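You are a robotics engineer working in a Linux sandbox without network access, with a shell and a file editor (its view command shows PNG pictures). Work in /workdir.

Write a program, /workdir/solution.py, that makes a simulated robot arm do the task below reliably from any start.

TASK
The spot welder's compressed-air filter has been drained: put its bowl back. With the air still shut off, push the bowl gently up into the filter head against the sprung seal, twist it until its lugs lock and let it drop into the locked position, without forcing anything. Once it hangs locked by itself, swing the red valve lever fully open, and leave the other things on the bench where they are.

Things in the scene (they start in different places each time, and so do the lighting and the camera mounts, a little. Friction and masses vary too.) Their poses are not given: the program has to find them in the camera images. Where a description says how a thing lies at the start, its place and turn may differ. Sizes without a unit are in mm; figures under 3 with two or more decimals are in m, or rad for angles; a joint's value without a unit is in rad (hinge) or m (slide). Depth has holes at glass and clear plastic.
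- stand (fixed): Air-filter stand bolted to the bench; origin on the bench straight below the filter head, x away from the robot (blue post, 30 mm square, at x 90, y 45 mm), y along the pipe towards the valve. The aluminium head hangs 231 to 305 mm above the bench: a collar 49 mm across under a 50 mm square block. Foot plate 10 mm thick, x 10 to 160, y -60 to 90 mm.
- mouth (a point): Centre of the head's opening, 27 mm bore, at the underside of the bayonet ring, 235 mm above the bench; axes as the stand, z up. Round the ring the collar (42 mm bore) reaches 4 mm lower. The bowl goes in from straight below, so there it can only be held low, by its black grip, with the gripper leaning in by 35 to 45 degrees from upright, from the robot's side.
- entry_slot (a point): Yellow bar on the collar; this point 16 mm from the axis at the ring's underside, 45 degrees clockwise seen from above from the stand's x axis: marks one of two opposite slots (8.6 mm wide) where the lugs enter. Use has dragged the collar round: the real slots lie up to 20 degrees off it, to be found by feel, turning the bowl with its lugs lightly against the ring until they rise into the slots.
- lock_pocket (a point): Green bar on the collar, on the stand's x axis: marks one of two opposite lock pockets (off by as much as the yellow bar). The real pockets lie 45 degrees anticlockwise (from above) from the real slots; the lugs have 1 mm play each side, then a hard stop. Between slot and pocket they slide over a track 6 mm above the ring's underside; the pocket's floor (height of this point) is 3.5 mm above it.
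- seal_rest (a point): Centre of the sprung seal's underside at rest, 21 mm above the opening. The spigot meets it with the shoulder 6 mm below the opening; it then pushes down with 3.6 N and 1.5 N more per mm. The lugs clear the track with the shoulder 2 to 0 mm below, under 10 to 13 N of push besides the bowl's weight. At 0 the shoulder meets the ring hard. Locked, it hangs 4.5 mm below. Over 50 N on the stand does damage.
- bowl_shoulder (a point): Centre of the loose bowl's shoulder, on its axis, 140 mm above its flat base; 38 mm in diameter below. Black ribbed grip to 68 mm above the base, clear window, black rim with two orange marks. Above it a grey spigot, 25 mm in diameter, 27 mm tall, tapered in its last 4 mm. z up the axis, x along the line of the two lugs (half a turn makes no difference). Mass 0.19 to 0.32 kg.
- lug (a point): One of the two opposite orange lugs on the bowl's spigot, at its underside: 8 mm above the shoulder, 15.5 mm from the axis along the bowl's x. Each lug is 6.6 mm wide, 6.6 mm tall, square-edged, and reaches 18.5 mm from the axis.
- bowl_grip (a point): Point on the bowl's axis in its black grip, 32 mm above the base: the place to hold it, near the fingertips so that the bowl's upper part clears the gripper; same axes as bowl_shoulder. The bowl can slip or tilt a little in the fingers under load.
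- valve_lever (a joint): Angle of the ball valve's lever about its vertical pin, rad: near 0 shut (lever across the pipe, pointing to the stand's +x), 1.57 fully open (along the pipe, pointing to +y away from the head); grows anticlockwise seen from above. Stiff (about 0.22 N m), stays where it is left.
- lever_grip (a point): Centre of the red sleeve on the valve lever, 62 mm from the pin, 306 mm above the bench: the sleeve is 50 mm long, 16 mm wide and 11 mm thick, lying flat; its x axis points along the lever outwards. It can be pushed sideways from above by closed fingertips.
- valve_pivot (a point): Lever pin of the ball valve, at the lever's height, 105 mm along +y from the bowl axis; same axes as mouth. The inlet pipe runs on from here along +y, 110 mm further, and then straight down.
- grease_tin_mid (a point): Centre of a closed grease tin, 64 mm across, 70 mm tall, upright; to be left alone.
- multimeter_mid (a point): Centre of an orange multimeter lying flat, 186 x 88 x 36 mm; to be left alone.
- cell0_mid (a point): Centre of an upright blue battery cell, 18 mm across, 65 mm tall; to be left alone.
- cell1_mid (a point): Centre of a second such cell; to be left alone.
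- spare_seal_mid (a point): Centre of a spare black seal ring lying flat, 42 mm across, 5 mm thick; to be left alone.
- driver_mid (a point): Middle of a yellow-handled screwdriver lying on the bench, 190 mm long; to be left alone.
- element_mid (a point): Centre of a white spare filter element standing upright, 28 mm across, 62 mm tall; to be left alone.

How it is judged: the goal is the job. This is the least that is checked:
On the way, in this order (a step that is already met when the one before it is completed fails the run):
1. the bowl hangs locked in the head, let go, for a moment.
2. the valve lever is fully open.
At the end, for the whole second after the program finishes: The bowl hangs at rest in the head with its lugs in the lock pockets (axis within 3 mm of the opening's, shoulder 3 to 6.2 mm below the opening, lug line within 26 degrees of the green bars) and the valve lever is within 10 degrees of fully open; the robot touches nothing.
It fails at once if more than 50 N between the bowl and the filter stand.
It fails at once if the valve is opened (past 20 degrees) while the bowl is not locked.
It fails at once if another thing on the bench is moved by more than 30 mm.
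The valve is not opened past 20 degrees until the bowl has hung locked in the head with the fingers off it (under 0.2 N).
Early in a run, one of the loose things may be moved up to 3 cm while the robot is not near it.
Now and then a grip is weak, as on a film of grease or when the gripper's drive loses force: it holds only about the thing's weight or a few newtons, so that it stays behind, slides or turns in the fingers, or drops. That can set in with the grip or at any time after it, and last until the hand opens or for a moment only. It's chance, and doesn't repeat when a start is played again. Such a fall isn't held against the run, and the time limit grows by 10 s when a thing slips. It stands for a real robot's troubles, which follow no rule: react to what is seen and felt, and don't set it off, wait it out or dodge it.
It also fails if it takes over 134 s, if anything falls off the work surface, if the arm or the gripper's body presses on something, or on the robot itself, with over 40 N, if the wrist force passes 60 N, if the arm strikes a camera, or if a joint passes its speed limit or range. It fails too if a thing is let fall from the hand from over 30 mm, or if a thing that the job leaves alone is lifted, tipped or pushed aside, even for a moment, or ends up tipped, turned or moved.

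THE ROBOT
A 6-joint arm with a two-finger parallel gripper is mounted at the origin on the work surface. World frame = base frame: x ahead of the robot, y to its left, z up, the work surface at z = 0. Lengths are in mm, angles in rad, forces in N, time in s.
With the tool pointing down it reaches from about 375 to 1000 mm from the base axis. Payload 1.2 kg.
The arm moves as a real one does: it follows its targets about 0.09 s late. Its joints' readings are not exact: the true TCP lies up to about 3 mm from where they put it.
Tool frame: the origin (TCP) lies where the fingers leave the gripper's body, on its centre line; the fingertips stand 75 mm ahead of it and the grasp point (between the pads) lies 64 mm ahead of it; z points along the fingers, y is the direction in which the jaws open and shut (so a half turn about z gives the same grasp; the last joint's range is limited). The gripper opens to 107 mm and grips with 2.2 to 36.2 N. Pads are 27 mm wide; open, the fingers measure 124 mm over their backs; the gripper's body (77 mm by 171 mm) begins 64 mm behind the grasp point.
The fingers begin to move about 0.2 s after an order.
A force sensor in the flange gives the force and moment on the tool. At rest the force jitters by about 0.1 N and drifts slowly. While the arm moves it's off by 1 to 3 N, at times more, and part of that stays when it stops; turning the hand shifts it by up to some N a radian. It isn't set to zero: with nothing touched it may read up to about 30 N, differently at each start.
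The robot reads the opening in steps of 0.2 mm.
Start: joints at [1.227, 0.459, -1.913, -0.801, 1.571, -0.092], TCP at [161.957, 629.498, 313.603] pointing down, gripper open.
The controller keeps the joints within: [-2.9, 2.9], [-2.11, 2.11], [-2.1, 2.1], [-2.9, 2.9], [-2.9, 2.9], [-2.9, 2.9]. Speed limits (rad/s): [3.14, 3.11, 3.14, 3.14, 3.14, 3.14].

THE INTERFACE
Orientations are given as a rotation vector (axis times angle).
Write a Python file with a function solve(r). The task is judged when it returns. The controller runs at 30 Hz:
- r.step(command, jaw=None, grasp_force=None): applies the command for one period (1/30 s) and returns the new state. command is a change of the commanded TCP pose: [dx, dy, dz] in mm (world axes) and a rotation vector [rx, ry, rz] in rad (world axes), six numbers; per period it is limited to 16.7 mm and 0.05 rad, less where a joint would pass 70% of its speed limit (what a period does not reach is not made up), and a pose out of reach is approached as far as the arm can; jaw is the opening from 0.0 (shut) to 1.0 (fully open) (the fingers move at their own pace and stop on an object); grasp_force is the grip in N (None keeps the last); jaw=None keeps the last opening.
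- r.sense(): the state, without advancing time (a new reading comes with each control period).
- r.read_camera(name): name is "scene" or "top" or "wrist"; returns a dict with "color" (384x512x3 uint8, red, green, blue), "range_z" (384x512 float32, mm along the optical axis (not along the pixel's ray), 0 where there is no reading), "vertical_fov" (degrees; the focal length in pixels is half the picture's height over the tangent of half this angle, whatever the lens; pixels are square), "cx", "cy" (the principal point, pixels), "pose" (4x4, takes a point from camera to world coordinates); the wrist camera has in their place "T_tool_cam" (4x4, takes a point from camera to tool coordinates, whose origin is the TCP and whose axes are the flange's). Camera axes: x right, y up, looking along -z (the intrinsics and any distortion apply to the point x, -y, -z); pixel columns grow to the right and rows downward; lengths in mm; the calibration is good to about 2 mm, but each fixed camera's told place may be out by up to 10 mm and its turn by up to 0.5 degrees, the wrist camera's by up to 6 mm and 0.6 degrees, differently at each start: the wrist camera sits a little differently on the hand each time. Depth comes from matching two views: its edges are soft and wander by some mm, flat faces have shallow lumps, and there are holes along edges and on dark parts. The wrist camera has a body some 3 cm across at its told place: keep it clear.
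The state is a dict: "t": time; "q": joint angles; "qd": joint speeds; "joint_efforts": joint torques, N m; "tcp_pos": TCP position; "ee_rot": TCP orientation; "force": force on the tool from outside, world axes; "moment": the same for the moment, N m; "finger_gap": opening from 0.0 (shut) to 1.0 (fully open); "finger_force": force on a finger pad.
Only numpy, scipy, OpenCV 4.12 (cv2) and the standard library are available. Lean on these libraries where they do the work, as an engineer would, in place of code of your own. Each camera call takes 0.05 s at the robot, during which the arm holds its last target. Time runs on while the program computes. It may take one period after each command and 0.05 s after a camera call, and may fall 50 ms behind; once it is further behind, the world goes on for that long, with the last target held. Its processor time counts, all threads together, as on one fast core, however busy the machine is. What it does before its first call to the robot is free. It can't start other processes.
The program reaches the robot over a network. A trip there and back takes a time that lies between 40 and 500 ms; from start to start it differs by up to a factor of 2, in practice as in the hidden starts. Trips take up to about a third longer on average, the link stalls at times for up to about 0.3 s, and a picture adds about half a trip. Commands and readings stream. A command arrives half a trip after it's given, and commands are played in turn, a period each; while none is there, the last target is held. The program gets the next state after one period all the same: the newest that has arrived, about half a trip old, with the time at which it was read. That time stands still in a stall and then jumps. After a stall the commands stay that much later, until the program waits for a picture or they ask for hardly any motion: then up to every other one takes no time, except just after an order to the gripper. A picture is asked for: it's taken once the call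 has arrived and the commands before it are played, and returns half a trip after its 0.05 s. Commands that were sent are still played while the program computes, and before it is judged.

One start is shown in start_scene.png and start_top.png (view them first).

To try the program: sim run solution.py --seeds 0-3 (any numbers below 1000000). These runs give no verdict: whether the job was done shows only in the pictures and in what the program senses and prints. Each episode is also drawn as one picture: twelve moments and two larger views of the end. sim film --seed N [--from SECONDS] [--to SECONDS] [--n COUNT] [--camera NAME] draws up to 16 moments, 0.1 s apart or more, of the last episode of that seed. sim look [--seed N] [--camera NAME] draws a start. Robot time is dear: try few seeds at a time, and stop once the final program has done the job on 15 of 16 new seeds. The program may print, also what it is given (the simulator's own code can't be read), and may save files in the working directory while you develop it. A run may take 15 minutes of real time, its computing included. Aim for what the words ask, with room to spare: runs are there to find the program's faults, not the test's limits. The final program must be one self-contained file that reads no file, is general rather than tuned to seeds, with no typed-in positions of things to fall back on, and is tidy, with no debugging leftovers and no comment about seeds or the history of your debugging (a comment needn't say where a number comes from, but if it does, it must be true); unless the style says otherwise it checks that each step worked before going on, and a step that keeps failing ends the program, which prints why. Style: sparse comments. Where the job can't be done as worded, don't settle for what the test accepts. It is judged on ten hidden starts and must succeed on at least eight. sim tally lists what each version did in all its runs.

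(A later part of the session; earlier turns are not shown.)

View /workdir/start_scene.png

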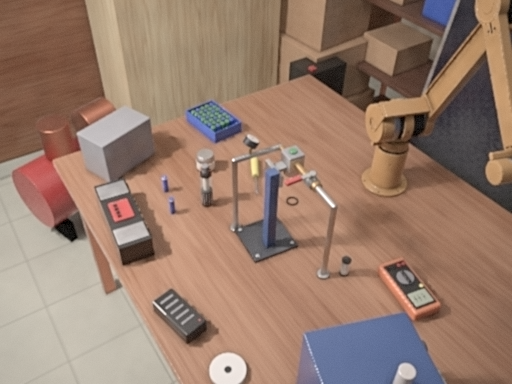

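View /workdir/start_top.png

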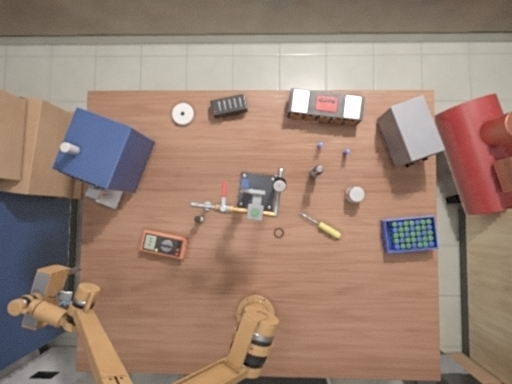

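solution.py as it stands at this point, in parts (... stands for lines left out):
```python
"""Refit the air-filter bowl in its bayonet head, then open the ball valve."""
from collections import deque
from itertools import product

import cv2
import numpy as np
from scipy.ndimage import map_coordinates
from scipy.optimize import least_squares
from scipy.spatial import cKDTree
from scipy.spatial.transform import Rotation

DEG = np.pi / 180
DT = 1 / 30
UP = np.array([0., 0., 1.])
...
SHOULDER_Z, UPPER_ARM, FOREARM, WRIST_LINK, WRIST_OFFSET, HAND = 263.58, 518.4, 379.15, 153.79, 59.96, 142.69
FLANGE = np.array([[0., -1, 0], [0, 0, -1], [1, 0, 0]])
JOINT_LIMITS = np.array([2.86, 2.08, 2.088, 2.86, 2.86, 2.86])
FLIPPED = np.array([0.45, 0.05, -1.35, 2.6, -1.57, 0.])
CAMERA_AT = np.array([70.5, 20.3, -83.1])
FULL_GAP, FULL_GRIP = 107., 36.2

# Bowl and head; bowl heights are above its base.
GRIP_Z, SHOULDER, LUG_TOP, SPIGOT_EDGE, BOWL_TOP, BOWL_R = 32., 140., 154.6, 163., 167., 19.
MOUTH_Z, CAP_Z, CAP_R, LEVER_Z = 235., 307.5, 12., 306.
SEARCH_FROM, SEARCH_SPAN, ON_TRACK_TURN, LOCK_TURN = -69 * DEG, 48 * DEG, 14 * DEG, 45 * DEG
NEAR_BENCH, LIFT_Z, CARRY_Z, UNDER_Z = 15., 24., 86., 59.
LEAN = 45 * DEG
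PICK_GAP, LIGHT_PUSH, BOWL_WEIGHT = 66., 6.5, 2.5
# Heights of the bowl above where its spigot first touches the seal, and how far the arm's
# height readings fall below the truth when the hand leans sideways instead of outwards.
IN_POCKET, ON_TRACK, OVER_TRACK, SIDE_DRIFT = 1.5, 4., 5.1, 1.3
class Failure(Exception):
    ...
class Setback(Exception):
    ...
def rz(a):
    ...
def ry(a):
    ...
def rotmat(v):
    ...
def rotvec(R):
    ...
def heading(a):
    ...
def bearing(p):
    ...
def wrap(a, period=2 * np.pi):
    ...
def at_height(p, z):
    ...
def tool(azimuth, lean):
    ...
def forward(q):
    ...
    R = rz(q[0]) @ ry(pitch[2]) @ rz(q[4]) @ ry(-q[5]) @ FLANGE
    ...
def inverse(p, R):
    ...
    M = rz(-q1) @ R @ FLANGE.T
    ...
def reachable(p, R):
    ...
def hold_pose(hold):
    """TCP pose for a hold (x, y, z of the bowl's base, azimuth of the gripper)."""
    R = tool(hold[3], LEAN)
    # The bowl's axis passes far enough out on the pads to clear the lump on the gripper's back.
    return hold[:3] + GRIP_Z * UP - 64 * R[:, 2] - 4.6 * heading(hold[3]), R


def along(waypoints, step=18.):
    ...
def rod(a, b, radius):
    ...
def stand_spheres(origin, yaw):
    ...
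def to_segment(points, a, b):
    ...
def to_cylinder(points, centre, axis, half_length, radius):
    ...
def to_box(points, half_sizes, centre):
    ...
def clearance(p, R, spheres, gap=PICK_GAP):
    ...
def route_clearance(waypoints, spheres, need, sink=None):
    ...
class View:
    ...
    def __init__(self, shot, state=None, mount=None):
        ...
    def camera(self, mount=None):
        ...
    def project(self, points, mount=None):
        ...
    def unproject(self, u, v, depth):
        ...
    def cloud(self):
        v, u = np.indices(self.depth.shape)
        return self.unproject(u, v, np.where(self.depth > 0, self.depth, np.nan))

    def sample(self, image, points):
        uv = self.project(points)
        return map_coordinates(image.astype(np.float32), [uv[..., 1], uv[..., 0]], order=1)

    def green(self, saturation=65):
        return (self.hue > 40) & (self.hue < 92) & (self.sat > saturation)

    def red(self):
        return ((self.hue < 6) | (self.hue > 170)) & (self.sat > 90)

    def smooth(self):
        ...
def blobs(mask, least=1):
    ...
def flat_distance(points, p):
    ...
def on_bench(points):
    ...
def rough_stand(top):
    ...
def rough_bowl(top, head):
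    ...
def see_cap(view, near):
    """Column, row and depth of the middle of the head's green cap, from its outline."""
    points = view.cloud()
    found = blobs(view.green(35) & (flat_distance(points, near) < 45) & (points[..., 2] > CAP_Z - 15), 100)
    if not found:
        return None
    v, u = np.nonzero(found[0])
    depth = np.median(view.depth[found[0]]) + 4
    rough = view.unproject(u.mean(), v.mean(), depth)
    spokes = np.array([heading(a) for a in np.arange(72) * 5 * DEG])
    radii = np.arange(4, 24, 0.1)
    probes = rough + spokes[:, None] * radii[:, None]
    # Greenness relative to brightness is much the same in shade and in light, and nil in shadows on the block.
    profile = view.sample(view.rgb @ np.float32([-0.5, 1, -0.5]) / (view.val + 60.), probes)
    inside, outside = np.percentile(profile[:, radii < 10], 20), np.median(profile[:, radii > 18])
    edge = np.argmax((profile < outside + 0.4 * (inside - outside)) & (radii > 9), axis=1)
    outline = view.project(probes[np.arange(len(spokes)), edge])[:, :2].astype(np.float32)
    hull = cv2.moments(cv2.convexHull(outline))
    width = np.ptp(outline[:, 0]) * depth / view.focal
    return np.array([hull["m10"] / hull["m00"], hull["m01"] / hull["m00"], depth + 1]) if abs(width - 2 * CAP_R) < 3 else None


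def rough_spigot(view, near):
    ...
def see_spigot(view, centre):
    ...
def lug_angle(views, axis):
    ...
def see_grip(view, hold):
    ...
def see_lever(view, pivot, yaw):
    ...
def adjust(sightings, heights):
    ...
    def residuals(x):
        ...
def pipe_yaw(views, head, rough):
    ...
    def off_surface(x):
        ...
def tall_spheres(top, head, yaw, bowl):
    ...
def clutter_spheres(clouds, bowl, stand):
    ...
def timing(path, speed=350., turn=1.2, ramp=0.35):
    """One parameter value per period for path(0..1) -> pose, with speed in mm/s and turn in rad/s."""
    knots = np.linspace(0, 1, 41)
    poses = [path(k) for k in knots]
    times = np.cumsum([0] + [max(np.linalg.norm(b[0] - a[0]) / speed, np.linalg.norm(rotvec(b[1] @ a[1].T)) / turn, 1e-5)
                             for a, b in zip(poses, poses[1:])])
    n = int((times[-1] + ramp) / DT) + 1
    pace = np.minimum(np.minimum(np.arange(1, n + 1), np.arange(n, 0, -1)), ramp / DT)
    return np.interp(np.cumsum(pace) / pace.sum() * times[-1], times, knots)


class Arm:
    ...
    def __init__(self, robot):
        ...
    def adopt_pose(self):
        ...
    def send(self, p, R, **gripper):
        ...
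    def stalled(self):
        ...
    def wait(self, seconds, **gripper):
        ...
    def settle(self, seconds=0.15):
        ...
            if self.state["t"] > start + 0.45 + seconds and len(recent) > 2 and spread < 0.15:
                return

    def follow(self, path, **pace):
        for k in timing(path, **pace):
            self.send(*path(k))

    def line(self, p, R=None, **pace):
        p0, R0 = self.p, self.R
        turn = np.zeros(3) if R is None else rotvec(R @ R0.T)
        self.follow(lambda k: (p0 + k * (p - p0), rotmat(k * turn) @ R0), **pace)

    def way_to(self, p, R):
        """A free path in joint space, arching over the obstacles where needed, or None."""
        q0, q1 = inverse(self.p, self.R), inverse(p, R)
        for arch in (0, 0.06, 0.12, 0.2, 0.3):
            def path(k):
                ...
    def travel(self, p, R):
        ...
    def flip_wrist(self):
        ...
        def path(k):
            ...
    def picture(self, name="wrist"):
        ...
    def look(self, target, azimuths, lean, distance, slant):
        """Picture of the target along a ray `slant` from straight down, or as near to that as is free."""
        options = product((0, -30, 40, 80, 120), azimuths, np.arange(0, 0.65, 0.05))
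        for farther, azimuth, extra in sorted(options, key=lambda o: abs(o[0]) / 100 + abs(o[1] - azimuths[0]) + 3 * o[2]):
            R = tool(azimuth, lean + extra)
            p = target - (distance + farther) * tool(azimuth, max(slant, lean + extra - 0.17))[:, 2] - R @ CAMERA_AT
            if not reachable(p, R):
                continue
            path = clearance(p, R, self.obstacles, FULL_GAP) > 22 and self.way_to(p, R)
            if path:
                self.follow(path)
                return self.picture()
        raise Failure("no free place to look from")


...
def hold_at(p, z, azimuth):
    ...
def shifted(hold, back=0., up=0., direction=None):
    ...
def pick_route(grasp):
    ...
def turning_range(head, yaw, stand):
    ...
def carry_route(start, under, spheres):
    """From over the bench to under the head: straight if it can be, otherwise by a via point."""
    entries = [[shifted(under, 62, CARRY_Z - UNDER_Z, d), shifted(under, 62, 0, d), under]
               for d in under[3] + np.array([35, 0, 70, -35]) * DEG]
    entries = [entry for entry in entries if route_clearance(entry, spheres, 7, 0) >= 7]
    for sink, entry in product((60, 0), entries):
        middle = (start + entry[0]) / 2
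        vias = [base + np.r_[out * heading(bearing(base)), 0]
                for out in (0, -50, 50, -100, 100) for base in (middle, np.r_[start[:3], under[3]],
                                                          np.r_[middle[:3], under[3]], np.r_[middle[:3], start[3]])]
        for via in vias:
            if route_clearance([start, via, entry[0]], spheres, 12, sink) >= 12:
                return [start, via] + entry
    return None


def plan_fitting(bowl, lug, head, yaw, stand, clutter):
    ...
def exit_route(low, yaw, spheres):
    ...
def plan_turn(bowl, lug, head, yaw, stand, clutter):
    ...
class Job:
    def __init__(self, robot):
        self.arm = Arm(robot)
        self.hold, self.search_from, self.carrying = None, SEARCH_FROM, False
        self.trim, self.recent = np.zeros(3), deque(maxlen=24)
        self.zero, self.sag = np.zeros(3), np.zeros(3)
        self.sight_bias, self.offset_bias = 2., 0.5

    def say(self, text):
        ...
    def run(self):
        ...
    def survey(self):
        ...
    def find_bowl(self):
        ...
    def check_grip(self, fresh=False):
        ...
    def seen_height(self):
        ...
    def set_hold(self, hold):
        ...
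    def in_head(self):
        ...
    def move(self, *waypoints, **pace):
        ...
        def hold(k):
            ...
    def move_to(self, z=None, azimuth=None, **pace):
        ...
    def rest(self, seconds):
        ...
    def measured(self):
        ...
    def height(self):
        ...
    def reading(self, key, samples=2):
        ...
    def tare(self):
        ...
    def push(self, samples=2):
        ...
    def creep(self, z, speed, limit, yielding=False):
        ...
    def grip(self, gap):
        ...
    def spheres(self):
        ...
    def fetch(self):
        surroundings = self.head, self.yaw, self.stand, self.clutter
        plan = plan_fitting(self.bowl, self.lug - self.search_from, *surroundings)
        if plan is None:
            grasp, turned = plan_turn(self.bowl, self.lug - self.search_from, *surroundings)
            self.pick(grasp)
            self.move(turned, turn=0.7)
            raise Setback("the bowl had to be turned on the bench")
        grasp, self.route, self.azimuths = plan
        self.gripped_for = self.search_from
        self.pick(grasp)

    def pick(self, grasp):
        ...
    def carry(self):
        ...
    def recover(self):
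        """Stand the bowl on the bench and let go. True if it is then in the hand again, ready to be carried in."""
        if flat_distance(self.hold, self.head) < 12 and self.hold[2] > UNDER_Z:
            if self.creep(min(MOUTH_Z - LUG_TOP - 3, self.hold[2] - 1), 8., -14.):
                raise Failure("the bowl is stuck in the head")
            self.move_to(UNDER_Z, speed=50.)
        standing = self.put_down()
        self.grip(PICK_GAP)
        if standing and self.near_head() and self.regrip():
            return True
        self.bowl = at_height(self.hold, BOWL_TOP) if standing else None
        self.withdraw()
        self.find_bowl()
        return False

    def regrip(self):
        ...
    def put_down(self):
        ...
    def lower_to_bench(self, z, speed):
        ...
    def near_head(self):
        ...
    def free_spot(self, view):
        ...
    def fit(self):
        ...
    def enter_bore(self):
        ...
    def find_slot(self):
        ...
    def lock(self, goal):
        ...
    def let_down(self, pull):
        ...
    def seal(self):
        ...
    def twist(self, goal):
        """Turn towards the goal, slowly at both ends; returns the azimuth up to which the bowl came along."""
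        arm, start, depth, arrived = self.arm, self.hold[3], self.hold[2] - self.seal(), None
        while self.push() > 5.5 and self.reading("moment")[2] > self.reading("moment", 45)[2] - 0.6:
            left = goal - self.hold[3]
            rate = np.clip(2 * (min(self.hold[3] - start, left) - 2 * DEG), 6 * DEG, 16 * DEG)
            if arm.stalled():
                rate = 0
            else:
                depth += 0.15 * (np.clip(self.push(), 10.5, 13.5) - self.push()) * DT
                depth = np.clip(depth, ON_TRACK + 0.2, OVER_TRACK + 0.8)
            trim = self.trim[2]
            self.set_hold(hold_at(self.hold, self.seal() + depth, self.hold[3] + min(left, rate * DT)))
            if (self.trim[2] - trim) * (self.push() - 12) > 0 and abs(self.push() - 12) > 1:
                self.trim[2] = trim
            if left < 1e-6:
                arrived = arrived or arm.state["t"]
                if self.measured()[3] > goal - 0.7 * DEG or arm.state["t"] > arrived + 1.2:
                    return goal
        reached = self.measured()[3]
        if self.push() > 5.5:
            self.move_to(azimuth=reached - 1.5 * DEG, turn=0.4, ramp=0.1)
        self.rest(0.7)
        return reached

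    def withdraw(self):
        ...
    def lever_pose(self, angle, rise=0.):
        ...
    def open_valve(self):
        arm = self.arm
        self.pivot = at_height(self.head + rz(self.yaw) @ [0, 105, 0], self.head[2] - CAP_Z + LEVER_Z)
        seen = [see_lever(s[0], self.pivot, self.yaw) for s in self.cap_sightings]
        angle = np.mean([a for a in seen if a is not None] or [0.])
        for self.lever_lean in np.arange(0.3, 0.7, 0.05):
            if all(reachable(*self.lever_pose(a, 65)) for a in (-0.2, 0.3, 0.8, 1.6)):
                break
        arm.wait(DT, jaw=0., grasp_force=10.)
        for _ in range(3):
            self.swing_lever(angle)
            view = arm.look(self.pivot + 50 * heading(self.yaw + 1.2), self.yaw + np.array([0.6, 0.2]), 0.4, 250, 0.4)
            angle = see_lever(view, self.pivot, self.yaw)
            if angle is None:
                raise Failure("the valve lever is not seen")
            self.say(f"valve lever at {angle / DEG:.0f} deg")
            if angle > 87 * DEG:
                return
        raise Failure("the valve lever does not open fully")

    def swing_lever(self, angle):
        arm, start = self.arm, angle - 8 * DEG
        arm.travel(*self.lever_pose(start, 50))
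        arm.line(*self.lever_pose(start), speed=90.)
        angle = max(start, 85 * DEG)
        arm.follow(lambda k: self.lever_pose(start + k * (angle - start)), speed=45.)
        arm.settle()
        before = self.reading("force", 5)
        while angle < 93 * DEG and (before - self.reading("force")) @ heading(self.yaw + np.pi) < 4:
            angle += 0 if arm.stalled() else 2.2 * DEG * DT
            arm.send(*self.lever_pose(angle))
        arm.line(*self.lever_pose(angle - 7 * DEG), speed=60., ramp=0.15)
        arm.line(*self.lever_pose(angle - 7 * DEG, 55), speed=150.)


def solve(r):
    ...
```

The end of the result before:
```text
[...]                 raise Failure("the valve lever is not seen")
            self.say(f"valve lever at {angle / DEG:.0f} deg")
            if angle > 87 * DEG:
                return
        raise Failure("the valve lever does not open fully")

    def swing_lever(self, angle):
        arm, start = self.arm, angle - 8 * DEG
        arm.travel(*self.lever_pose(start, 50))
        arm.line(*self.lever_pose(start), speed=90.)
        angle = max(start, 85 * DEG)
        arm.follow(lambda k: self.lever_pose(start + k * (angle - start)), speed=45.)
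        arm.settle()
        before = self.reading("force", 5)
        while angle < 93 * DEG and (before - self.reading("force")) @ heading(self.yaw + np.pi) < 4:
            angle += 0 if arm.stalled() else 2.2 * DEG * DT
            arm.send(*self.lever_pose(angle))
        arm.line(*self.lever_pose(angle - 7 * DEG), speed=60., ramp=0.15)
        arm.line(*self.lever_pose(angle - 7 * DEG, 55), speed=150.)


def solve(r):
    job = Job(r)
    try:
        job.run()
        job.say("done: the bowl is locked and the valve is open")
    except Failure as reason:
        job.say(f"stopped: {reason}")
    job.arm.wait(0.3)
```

```bash
cd /workdir; python3 - <<'E'
s=open('solution.py').read()
def rep(a,b):
    global s
    assert s.count(a)==1,(s.count(a),a)
    s=s.replace(a,b)
rep('''"""Refit the air-filter bowl in its bayonet head, then open the ball valve."""''','''"""Refit the air-filter bowl in its bayonet head, then open the ball valve.

The top camera finds things roughly and the wrist camera exactly; slots, seal and pockets are found by feel.
A "hold" is (x, y, z, azimuth): where the base of a properly gripped bowl is, and where the hand leans to.
"""''')
rep('''    """TCP pose for a hold (x, y, z of the bowl's base, azimuth of the gripper)."""
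''','')
rep('''SEARCH_FROM, SEARCH_SPAN, ON_TRACK_TURN, LOCK_TURN =''','''# Turns of the lug line; the search for the slots starts this far from the stand's x axis.
SEARCH_FROM, SEARCH_SPAN, ON_TRACK_TURN, LOCK_TURN =''')
rep('''    return np.array([hull["m10"] / hull["m00"], hull["m01"] / hull["m00"], depth + 1]) if abs(width - 2 * CAP_R) < 3 else None
''','''    if abs(width - 2 * CAP_R) > 3:
        return None
    return np.array([hull["m10"] / hull["m00"], hull["m01"] / hull["m00"], depth + 1])
''')
rep('''    times = np.cumsum([0] + [max(np.linalg.norm(b[0] - a[0]) / speed, np.linalg.norm(rotvec(b[1] @ a[1].T)) / turn, 1e-5)
                             for a, b in zip(poses, poses[1:])])
''','''    legs = [max(np.linalg.norm(b[0] - a[0]) / speed, np.linalg.norm(rotvec(b[1] @ a[1].T)) / turn, 1e-5)
            for a, b in zip(poses, poses[1:])]
    times = np.cumsum([0] + legs)
''')
rep('''        options = product((0, -30, 40, 80, 120), azimuths, np.arange(0, 0.65, 0.05))
        for farther, azimuth, extra in sorted(options, key=lambda o: abs(o[0]) / 100 + abs(o[1] - azimuths[0]) + 3 * o[2]):
''','''        options = sorted(product((0, -30, 40, 80, 120), azimuths, np.arange(0, 0.65, 0.05)),
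                         key=lambda o: abs(o[0]) / 100 + abs(o[1] - azimuths[0]) + 3 * o[2])
        for farther, azimuth, extra in options:
''')
rep('''        vias = [base + np.r_[out * heading(bearing(base)), 0]
                for out in (0, -50, 50, -100, 100) for base in (middle, np.r_[start[:3], under[3]],
                                                          np.r_[middle[:3], under[3]], np.r_[middle[:3], start[3]])]
        for via in vias:
''','''        bases = middle, np.r_[start[:3], under[3]], np.r_[middle[:3], under[3]], np.r_[middle[:3], start[3]]
        for inwards, base in product((0, 50, -50, 100, -100), bases):
            via = shifted(base, inwards, direction=bearing(base))
''')
rep("def green(self, saturation=65)","def green(self, saturation)")
rep('''    def line(self, p, R=None, **pace):
        p0, R0 = self.p, self.R
        turn = np.zeros(3) if R is None else rotvec(R @ R0.T)
''','''    def line(self, p, R, **pace):
        p0, R0 = self.p, self.R
        turn = rotvec(R @ R0.T)
''')
rep("        self.hold, self.search_from, self.carrying = None, SEARCH_FROM, False\n","        self.hold, self.route, self.carrying = None, None, False\n        self.search_from = self.gripped_for = SEARCH_FROM\n")
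rep("        if plan is None:\n","        if plan is None:\n            self.route = None\n")
rep("if standing and self.near_head() and self.regrip():","if standing and self.route and self.near_head() and self.regrip():")
rep('''        angle = np.mean([a for a in seen if a is not None] or [0.])
''','''        angle = self.lever_angle() if None in seen else np.mean(seen)
''')
rep('''            view = arm.look(self.pivot + 50 * heading(self.yaw + 1.2), self.yaw + np.array([0.6, 0.2]), 0.4, 250, 0.4)
            angle = see_lever(view, self.pivot, self.yaw)
            if angle is None:
                raise Failure("the valve lever is not seen")
''','''            angle = self.lever_angle()
''')
rep('''    def swing_lever(''','''    def lever_angle(self):
        target = self.pivot + 50 * heading(self.yaw + 1.1)
        for azimuth in self.yaw + np.array([0.6, -0.2]):
            angle = see_lever(self.arm.look(target, [azimuth, azimuth - 0.4], 0.4, 250, 0.4), self.pivot, self.yaw)
            if angle is not None:
                return angle
        raise Failure("the valve lever is not seen")

    def swing_lever(''')
rep('''            if (self.trim[2] - trim) * (self.push() - 12) > 0''','''            # The trim must not work against the push.
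            if (self.trim[2] - trim) * (self.push() - 12) > 0''')
open('solution.py','w').write(s)
E
awk 'length>120{print FILENAME": "FNR}' solution.py; python3 -m pyflakes solution.py 2>/dev/null; OMP_NUM_THREADS=1 python3 synth.py 4; sim run solution.py --seeds 14,15
```

```text
turn there is no free way to grasp the bowl and carry it to the head r443 be-2 yaw-5 bowl[ 565. -213.] loc[ 139. -190.] lug-12 tin[-77. -62.]
turn there is no free way to grasp the bowl and carry it to the head r423 be15 yaw8 bowl[ 560. -195.] loc[ 106. -326.] lug-70 tin[-105.   14.]
Counter({'ok': 58, 'narrow': np.int64(8), 'turned': 7, 'regrasp': np.int64(4)}) 0.9
seed 14: ran (76.73 s, 0.42 s of it while the program computed)
  peaks (forces smoothed over 0.04 s; joint_speed as a share of its limit): {'wrist_N': 15.54, 'joint_speed': 0.51}
  printed:
      14.6 s  head at [498.2 -76.6], turned 8 deg; bowl at [ 440.6 -313.9], lugs at -42 deg
      45.7 s  the lugs are in the slots
      60.3 s  the bowl hangs locked
      74.7 s  valve lever at 92 deg
      74.7 s  done: the bowl is locked and the valve is open
seed 15: ran (77.19 s, 0.66 s of it while the program computed)
  peaks (forces smoothed over 0.04 s; joint_speed as a share of its limit): {'wrist_N': 16.99, 'joint_speed': 0.54}
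  printed:
      14.9 s  head at [511.6 159.3], turned -10 deg; bowl at [ 614.3 -262.7], lugs at -61 deg
      45.2 s  the lugs are in the slots
      60.0 s  the bowl hangs locked
      75.1 s  valve lever at 91 deg
      75.1 s  done: the bowl is locked and the valve is open
seed 14 drawn, picture: /workdir/pics/film_48_14.png
seed 15 drawn, picture: /workdir/pics/film_48_15.png
2 run
```

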